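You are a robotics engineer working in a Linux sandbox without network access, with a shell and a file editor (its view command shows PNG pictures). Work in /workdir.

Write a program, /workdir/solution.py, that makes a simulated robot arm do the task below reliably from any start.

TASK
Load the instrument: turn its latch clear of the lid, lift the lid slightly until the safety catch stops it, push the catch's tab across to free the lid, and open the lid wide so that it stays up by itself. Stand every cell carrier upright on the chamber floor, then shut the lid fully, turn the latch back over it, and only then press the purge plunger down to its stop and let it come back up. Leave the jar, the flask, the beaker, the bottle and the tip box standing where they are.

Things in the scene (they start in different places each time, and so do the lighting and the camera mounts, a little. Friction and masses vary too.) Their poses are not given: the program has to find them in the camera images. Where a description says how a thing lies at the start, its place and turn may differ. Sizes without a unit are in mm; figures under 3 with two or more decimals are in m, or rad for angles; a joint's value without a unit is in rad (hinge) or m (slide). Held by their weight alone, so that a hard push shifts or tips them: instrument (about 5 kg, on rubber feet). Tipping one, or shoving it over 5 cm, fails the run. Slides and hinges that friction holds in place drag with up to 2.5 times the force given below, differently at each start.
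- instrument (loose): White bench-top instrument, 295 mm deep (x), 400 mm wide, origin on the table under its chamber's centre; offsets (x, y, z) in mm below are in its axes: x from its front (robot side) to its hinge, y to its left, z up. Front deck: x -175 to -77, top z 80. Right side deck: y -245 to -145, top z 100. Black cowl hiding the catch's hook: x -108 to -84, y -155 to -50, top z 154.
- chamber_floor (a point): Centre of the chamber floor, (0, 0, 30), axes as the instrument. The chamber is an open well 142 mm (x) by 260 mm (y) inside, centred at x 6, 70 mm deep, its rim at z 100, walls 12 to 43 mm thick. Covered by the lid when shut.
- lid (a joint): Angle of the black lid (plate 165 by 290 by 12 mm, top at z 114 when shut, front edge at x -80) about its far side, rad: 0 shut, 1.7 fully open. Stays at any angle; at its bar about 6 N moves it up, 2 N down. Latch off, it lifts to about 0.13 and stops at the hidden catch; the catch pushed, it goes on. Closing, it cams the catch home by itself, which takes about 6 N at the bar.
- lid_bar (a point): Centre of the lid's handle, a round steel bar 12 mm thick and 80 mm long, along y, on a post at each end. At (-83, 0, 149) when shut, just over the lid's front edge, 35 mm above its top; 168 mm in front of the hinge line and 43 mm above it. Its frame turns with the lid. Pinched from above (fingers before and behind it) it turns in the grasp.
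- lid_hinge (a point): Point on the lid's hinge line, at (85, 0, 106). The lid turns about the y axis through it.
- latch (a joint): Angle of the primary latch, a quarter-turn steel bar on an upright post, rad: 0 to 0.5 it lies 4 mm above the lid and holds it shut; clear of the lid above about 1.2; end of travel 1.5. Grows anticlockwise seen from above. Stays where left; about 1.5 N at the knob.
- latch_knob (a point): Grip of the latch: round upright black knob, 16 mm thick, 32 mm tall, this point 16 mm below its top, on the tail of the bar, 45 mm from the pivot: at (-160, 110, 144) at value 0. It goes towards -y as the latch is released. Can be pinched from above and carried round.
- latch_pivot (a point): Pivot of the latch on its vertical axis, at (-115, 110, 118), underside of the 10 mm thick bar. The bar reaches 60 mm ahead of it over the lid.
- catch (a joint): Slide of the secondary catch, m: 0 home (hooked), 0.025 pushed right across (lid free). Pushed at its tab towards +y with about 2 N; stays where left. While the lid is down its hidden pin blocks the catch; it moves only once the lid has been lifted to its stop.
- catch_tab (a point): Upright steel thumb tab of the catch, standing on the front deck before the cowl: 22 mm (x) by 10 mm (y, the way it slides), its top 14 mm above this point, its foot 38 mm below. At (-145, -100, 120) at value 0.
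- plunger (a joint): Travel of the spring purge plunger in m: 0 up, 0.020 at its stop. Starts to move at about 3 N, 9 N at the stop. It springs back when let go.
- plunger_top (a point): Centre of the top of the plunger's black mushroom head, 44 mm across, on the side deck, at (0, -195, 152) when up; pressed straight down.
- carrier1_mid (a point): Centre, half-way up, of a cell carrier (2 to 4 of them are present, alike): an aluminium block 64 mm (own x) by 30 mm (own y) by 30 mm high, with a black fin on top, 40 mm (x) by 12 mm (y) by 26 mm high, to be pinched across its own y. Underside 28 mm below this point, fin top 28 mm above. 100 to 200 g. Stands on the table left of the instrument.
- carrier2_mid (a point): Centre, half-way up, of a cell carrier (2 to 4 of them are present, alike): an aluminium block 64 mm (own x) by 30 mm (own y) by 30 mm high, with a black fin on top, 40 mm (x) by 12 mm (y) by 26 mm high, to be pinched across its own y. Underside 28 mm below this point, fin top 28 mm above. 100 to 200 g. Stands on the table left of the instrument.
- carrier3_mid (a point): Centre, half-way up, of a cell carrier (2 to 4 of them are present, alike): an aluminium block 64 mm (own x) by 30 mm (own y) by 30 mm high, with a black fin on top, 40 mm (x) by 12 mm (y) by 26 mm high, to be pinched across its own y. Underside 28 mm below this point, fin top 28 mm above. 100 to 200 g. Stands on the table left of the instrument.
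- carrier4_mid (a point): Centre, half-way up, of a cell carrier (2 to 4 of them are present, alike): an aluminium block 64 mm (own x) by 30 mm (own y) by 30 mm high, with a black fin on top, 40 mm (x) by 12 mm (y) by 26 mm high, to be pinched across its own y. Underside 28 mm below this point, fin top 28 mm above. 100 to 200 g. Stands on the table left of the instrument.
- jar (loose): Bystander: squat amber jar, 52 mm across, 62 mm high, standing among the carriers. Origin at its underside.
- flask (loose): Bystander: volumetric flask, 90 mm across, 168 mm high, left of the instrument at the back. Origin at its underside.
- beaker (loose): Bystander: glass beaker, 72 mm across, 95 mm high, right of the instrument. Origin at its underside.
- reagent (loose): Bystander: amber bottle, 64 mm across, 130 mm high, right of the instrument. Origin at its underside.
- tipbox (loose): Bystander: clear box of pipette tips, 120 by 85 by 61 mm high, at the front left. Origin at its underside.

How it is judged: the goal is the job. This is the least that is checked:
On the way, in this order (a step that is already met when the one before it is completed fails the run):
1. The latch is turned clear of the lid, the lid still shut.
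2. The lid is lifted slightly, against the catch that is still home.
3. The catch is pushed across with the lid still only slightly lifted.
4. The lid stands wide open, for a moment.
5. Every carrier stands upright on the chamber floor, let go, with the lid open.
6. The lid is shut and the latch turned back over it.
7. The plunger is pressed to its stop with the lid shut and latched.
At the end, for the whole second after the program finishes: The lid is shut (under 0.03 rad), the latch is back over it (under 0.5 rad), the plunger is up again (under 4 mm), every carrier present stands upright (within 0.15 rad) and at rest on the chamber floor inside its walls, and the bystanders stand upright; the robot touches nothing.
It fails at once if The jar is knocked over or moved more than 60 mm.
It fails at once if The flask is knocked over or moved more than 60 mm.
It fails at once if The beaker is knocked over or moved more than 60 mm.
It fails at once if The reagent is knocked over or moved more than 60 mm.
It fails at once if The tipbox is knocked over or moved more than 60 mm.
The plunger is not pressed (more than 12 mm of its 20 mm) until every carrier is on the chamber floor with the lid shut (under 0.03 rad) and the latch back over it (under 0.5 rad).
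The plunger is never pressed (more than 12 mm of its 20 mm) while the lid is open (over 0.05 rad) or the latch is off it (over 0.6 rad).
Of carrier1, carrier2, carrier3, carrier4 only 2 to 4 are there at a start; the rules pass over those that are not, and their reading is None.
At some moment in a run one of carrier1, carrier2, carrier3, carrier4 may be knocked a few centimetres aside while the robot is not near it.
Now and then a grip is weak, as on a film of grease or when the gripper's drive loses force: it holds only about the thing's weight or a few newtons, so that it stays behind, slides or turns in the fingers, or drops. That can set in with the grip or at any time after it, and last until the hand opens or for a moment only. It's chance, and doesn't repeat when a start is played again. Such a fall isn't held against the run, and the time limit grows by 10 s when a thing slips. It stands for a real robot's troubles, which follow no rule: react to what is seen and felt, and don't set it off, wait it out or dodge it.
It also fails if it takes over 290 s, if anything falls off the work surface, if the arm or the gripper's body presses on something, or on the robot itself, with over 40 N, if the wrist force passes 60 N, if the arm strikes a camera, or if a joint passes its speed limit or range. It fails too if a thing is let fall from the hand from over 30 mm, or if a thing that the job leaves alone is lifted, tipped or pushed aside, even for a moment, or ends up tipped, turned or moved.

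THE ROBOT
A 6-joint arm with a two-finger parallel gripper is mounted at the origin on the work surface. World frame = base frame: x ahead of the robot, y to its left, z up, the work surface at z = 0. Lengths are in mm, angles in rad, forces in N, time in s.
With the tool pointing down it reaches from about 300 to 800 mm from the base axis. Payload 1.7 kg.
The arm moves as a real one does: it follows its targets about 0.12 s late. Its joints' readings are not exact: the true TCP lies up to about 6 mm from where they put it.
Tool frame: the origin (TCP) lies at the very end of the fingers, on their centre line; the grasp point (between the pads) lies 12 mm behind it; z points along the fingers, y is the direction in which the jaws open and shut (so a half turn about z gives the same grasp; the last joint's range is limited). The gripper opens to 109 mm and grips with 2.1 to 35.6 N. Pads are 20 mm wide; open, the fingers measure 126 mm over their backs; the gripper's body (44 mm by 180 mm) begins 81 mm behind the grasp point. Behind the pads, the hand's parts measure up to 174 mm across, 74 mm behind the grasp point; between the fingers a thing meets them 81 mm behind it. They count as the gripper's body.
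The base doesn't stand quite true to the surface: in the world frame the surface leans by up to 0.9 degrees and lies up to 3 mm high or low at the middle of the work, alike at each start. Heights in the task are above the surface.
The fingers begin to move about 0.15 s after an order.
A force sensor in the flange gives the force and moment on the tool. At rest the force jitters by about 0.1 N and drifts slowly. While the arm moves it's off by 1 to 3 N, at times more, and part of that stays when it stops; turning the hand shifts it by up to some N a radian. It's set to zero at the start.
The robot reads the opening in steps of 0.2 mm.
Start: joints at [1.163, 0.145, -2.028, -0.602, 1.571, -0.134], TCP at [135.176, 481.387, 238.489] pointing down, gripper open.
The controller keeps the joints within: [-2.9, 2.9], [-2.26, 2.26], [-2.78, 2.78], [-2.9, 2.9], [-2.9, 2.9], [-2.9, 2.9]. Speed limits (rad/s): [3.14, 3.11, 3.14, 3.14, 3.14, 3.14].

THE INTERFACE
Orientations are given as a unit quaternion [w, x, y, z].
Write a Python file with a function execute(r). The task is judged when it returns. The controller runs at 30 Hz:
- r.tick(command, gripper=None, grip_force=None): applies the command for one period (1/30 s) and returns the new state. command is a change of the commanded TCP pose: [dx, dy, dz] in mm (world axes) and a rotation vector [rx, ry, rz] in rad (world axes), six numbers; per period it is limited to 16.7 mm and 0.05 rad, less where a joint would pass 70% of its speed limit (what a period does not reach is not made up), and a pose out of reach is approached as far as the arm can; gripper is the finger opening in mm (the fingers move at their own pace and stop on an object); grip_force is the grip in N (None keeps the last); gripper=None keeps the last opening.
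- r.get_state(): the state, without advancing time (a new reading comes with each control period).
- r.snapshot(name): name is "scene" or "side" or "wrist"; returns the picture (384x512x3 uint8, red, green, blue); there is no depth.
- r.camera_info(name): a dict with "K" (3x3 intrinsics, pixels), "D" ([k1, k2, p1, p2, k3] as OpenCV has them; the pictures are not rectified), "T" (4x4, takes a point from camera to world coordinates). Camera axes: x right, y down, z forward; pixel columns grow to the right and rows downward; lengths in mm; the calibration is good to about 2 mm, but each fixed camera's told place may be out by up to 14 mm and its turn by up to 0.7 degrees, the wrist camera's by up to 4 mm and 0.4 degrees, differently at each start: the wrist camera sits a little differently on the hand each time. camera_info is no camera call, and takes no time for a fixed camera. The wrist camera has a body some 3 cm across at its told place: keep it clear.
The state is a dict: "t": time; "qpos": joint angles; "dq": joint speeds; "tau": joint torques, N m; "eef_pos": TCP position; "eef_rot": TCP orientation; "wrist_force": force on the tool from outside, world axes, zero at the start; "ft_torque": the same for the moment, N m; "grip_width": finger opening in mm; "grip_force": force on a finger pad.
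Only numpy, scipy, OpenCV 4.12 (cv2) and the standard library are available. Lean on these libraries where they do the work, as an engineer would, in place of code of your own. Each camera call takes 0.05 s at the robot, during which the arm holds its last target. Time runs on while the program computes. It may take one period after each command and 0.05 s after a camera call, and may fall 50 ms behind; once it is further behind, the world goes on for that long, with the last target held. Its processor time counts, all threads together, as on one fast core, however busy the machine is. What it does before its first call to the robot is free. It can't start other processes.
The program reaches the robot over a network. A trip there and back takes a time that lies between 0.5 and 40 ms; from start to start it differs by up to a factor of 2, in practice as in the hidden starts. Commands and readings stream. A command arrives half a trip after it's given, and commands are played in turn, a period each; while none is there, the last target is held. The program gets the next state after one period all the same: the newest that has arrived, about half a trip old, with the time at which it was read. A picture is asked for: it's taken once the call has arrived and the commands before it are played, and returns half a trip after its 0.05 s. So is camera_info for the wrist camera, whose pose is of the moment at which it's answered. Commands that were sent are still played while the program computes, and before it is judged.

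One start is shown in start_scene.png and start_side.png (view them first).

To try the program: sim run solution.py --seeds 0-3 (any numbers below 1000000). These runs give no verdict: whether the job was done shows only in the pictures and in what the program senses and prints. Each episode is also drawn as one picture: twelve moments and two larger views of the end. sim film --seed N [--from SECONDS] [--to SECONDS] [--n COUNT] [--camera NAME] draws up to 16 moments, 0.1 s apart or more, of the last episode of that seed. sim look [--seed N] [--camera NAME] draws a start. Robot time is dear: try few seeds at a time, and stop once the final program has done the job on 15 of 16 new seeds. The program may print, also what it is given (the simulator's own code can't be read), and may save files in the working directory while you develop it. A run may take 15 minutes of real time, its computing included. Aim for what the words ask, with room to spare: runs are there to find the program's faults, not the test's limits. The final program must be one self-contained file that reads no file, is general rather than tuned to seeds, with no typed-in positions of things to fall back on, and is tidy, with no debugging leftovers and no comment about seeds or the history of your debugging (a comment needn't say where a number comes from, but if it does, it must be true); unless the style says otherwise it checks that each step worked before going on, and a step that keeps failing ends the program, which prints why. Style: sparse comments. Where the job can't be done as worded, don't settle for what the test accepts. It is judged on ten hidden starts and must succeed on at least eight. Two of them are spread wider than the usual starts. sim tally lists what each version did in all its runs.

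View /workdir/start_scene.png

View /workdir/start_side.png

```bash
cd /workdir; ls -la; sim --help; sim run --help; sim look --help; sim film --help; nproc; python3 -c "import cv2,scipy,numpy;print(cv2.__version__,scipy.__version__,numpy.__version__)"
```

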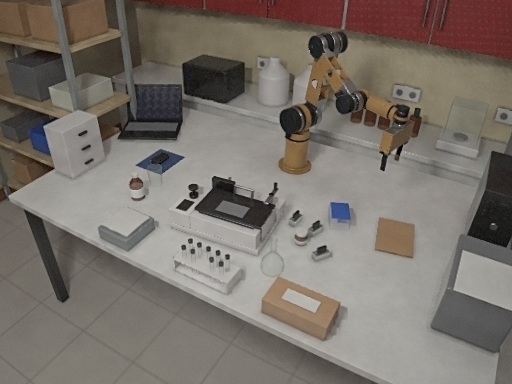

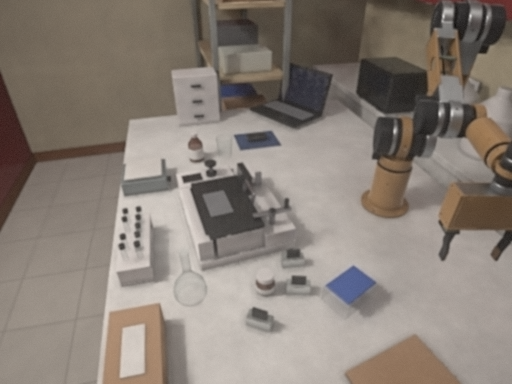

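```text
total 512
drwxr-xr-x  3 agent agent   4096 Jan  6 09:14 .
drwxr-xr-x 23 root  root    4096 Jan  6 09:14 ..
drwxr-xr-x  2 agent agent   4096 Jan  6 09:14 pics
-rw-r--r--  1 agent agent 268655 Jan  1  1970 start_scene.png
-rw-r--r--  1 agent agent 239793 Jan  1  1970 start_side.png
usage: sim [-h] {run,look,film,tally} ...

positional arguments:
  {run,look,film,tally}

options:
  -h, --help            show this help message and exit
usage: sim run [-h] [--seeds SEEDS] [--film] program

positional arguments:
  program

options:
  -h, --help     show this help message and exit
  --seeds SEEDS
  --film
usage: sim look [-h] [--seed SEED] [--camera CAMERA]

options:
  -h, --help       show this help message and exit
  --seed SEED
  --camera CAMERA
usage: sim film [-h] [--seed SEED] [--from START] [--to STOP] [--n N]
                [--camera CAMERA]

options:
  -h, --help       show this help message and exit
  --seed SEED
  --from START
  --to STOP
  --n N
  --camera CAMERA
4
4.12.0 1.16.1 2.3.5
```

```bash
cd /workdir; mkdir -p d; cat > p0.py <<'E'
import numpy as np, cv2, pickle
def execute(r):
    np.set_printoptions(precision=4,suppress=True)
    print(r.get_state())
    for n in ('scene','side','wrist'):
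        print(n,r.camera_info(n))
        cv2.imwrite(f'd/p0_{n}.png',r.snapshot(n)[:,:,::-1])
    print([a for a in dir(r) if a[0]!='_'])
E
time sim run p0.py --seeds 0; ls pics; for s in 1 2 3 4 5 6; do sim look --seed $s --camera side; done
```

```text
seed 0: ran (1.47 s)
  peaks (forces smoothed over 0.04 s; joint_speed as a share of its limit): {'wrist_N': 0.08, 'joint_speed': 0.0}
  printed:
    {'t': 0.0, 'qpos': array([ 1.163 ,  0.1456, -2.0291, -0.6019,  1.5708, -0.134 ]), 'dq': array([ 0.0017, -0.0009, -0.0034, -0.0013, -0.0034, -0.0002]), 'tau': array([  0.0194, -17.1464,  17.2187,  -3.1884,   0.0006,   0.0051]), 'eef_pos': array([135.0045, 480.9757, 237.6848]), 'eef_rot': array([ 0.0005,  0.797 ,  0.604 , -0.0008]), 'wrist_force': array([0., 0., 0.]), 'ft_torque': array([-0.    , -0.0006,  0.0004]), 'grip_force': 0.0, 'grip_width': 108.69599999999998}
    scene {'K': array([[423.0026,   0.    , 243.1893],
           [  0.    , 423.0026, 192.4254],
           [  0.    ,   0.    ,   1.    ]]), 'D': array([-0.1022,  0.    ,  0.    ,  0.    ,  0.    ]), 'T': array([[  -0.4893,    0.5052,   -0.7109, 1743.7044],
           [   0.8721,    0.2864,   -0.3967,  711.3236],
           [   0.0032,   -0.8141,   -0.5807, 1169.6294],
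           [   0.    ,    0.    ,    0.    ,    1.    ]])}
    side {'K': array([[348.2079,   0.    , 256.3161],
           [  0.    , 348.2079, 195.1609],
           [  0.    ,   0.    ,   1.    ]]), 'D': array([-0.068,  0.   ,  0.   ,  0.   ,  0.   ]), 'T': array([[ -0.9756,   0.104 ,  -0.1934, 690.9275],
           [  0.2186,   0.5455,  -0.8091, 890.0007],
           [  0.0213,  -0.8316,  -0.5549, 736.7785],
           [  0.    ,   0.    ,   0.    ,   1.    ]])}
    wrist {'K': array([[354.653 ,   0.    , 262.123 ],
           [  0.    , 354.653 , 190.6856],
           [  0.    ,   0.    ,   1.    ]]), 'D': array([0.0382, 0.    , 0.    , 0.    , 0.    ]), 'T': array([[  0.9627,  -0.2582,  -0.0803, 142.5595],
           [ -0.2704,  -0.9184,  -0.2887, 566.0726],
           [  0.0008,   0.2996,  -0.9541, 399.2205],
           [  0.    ,   0.    ,   0.    ,   1.    ]])}
    ['Unreachable', 'camera_info', 'get_state', 'snapshot', 'tick']
1 run
picture: /workdir/pics/look_1.png
picture: /workdir/pics/look_2.png
picture: /workdir/pics/look_3.png
picture: /workdir/pics/look_4.png
picture: /workdir/pics/look_5.png
picture: /workdir/pics/look_6.png

real	0m3.192s
user	0m0.027s
sys	0m0.004s
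```

```bash
cd /workdir; for s in 7 8 9 10 11 12; do sim look --seed $s --camera side; done; python3 -c "
import cv2,numpy as np
I=[cv2.imread(f'pics/look_{s}.png') for s in range(1,13)]
print(I[0].shape)
I=[cv2.resize(i,(512,384)) for i in I]
cv2.imwrite('d/m.png',np.vstack([np.hstack(I[i:i+3]) for i in (0,3,6,9)]))
a=cv2.imread('start_side.png')[130:350,140:400];b=cv2.imread('start_scene.png')[150:290,150:370]
cv2.imwrite('d/z.png',np.vstack([cv2.resize(a,(1100,930),interpolation=cv2.INTER_CUBIC),cv2.resize(b,(1100,700),interpolation=cv2.INTER_CUBIC)]))
"
```

View /workdir/d/m.png

View /workdir/d/z.png

View /workdir/d/p0_wrist.png

```text
picture: /workdir/pics/look_7.png
picture: /workdir/pics/look_8.png
picture: /workdir/pics/look_9.png
picture: /workdir/pics/look_10.png
picture: /workdir/pics/look_11.png
picture: /workdir/pics/look_12.png
(384, 512, 3)
```

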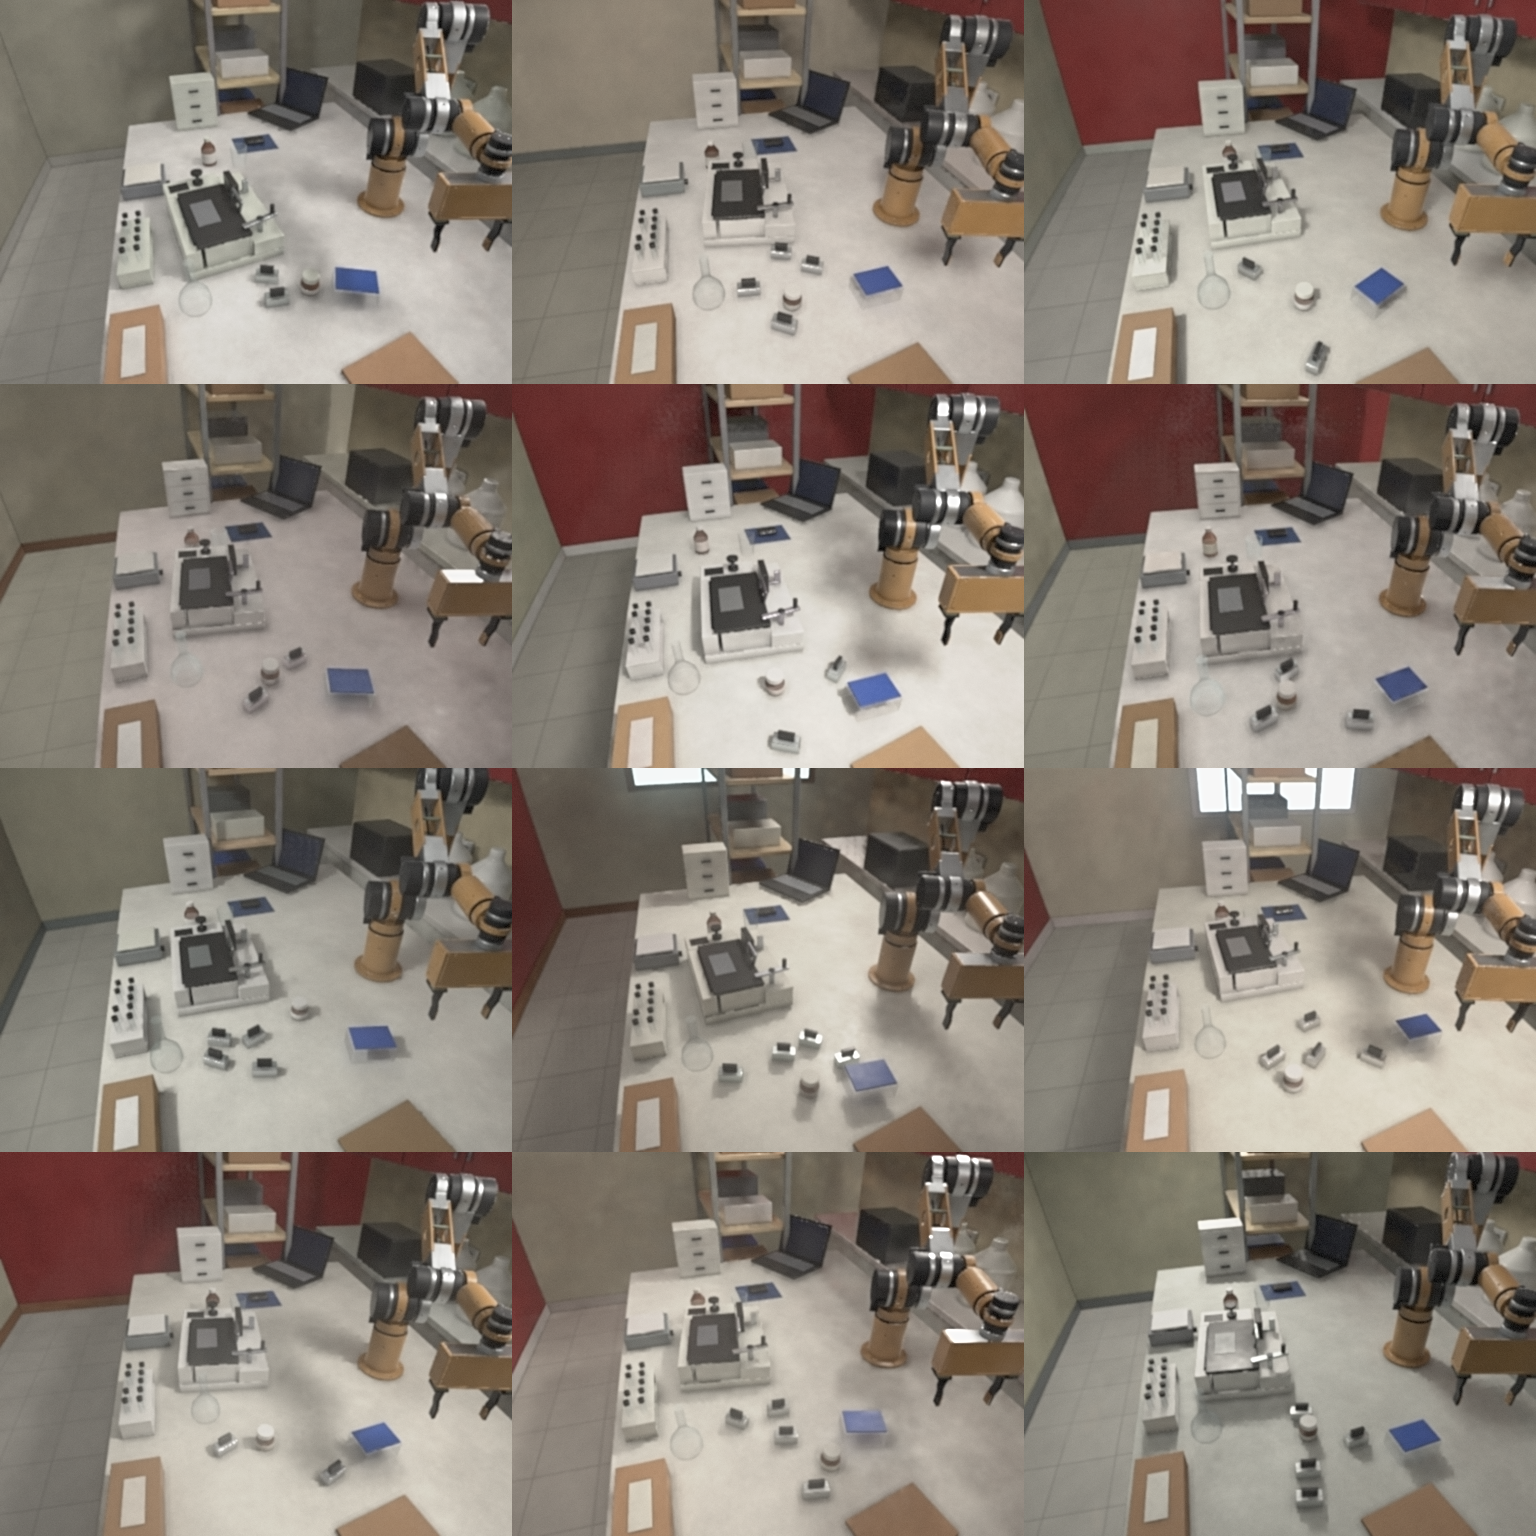

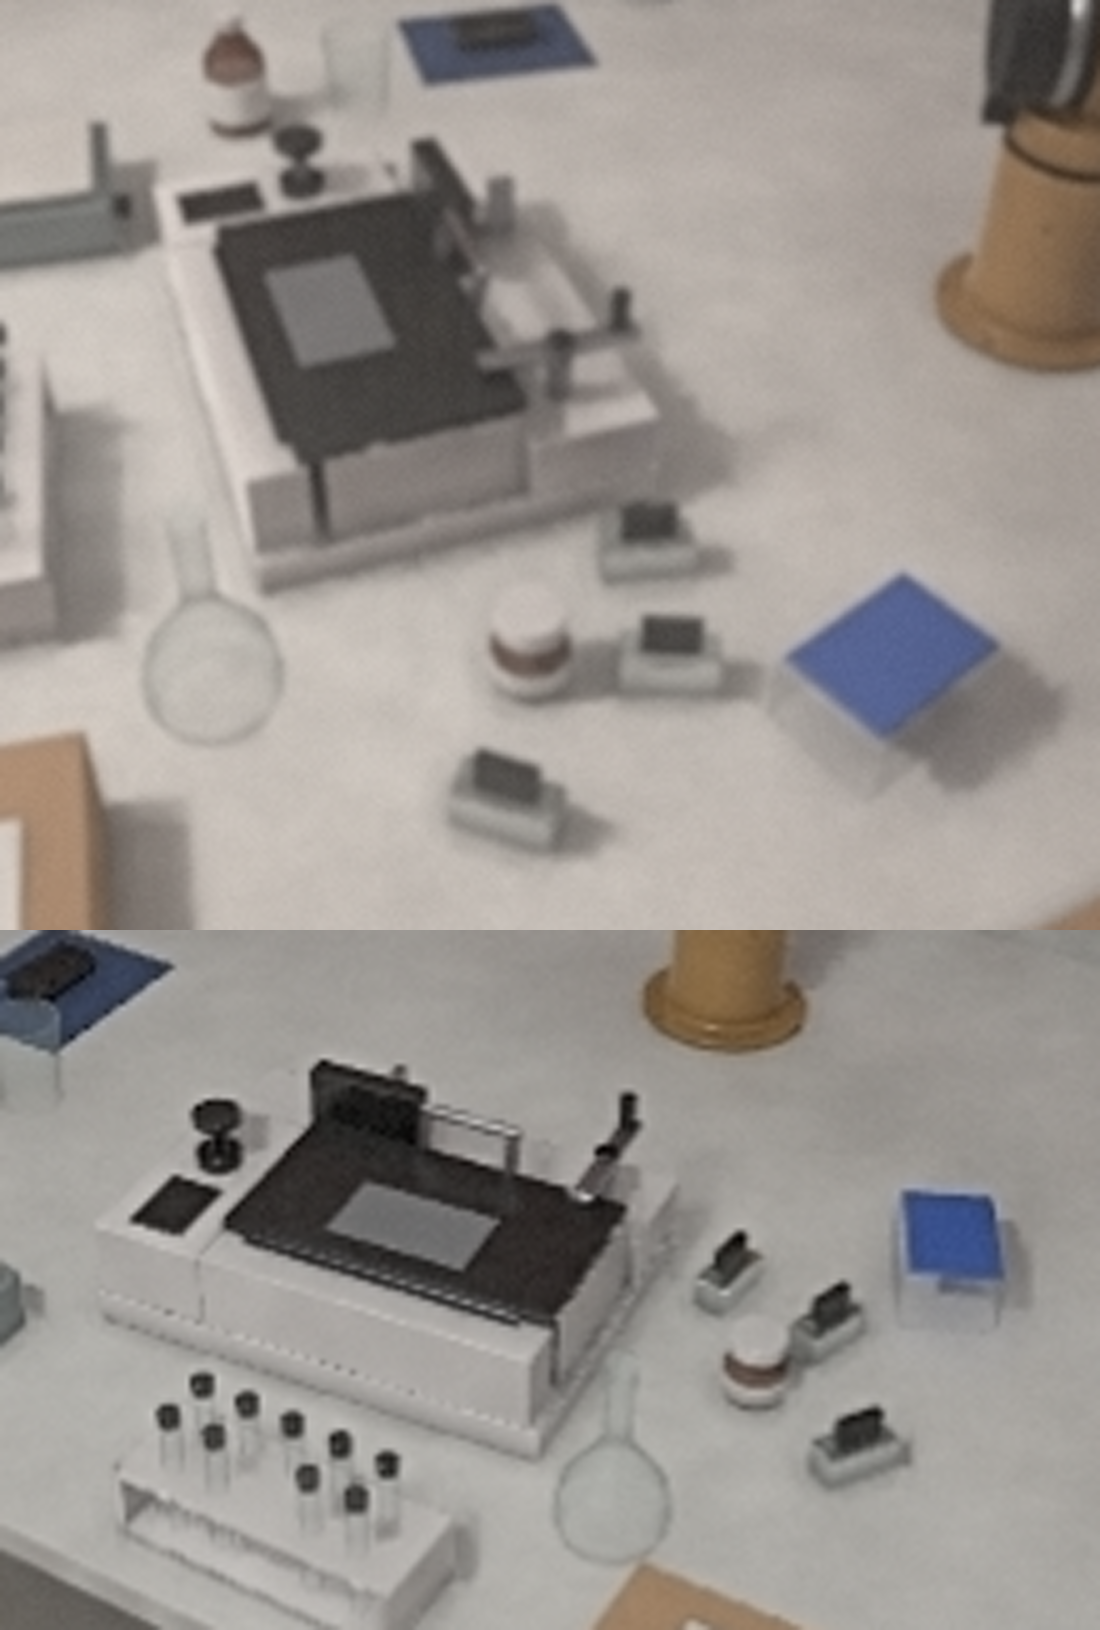

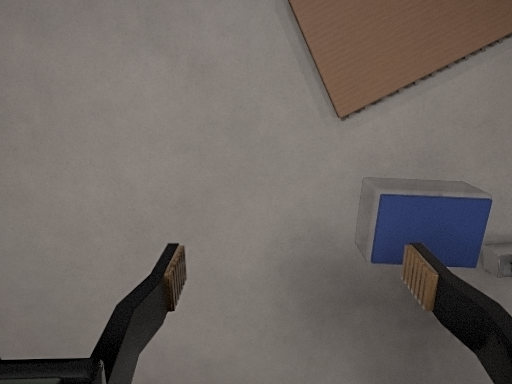

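```bash
cd /workdir; cat > p1.py <<'E'
import numpy as np, cv2, pickle, os, time
from scipy.spatial.transform import Rotation as Ro
def ori(h,pitch=0):
    return Ro.from_euler('z',h)*Ro.from_euler('y',-pitch)*Ro.from_euler('x',np.pi)
def execute(r):
    np.set_printoptions(precision=3,suppress=True)
    s=r.get_state(); log=[]; shots=[]
    def pose(s): return np.array(s['eef_pos']),Ro.from_quat(s['eef_rot'],scalar_first=True)
    P,R=pose(s)
    def move(p,q,g=None):
        nonlocal P,R,s
        d=np.array(p)-P; w=(q*R.inv()).as_rotvec()
        n=int(max(np.linalg.norm(d)/8,np.linalg.norm(w)/.028,8))
        u=np.linspace(0,1,n+1); u=u*u*(3-2*u)
        P0=P.copy()
        for k,a in zip(u[1:],np.diff(u)):
            s=r.tick(np.r_[d*a,w*a],g); log.append((P0+d*k,s))
        P,R=np.array(p,float),q
        for i in range(14): s=r.tick(np.zeros(6)); log.append((P,s))
        a,b=pose(s); print(round(s['t'],1),P,a-P,(b*R.inv()).as_rotvec(),s['qpos'],s['wrist_force'])
    def shot(n='wrist'):
        shots.append(dict(name=n,img=r.snapshot(n),info=r.camera_info(n),s=r.get_state()))
    shot('scene');shot('side');shot()
    move([200,440,400],ori(1.1,.1))
    move([430,330,400],ori(0.3,.3));shot()
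    move([500,-30,420],ori(0,.3));shot()
    move([480,-30,280],ori(0,.3));shot()
    move([560,-90,300],ori(1.57,.0));shot()
    move([560,-20,300],ori(-1.57,.0),30);shot()
    move([480,330,250],ori(0,.3),0);shot();shot('side');shot('scene')
    k=len(os.listdir('d/p1'))
    pickle.dump((log,shots),open(f'd/p1/{k}.pk','wb'))
E
mkdir -p d/p1; time sim run p1.py --seeds 1; ls d/p1; python3 -c "
import pickle,cv2,numpy as np
l,s=pickle.load(open('d/p1/0.pk','rb'))
I=[x['img'][:,:,::-1] for x in s[2:]]
cv2.imwrite('d/m.png',np.vstack([np.hstack(I[i:i+3]) for i in (0,3,6)]))
"
```

View /workdir/d/m.png

```text
seed 1: ran (16.56 s)
  peaks (forces smoothed over 0.04 s; joint_speed as a share of its limit): {'wrist_N': 1.59, 'joint_speed': 0.44}
  printed:
    1.4 [200. 440. 400.] [-0.373  0.513  0.199] [ 0.001 -0.001  0.001] [ 1.002 -0.1   -1.763 -0.192  1.58  -0.099] [-0.463 -0.082  0.41 ]
    2.9 [430. 330. 400.] [-0.009  0.085  1.344] [ 0.001 -0.002 -0.   ] [ 0.563 -0.003 -1.833 -0.552  1.493  0.252] [-5.025  0.229 -1.401]
    4.9 [500. -30. 420.] [0.132 0.529 1.164] [-0.001 -0.003 -0.   ] [-0.222 -0.145 -1.895 -0.475  1.636 -0.213] [-5.851  0.603 -0.69 ]
    6.0 [480. -30. 280.] [0.61  0.482 0.117] [0. 0. 0.] [-0.233 -0.001 -2.309 -1.029  1.639 -0.223] [-6.187  0.434 -0.857]
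    8.4 [560. -90. 300.] [0.079 0.277 1.066] [ 0.002 -0.001 -0.   ] [-0.278  0.237 -1.67  -0.337  1.573 -1.847] [0.864 1.338 0.441]
    12.7 [560. -20. 300.] [0.123 0.432 0.665] [-0.002  0.001  0.   ] [-0.154  0.22  -1.692 -0.341  1.569  1.416] [-5.524  6.48   1.058]
    15.1 [480. 330. 250.] [-0.121  0.489  1.082] [-0.    -0.002  0.   ] [ 0.548  0.328 -1.998 -1.015  1.415  0.527] [-5.76  -0.041 -0.682]
seed 1 drawn, picture: /workdir/pics/film_2_1.png
1 run
0.pk

real	0m12.925s
user	0m0.033s
sys	0m0.008s
```

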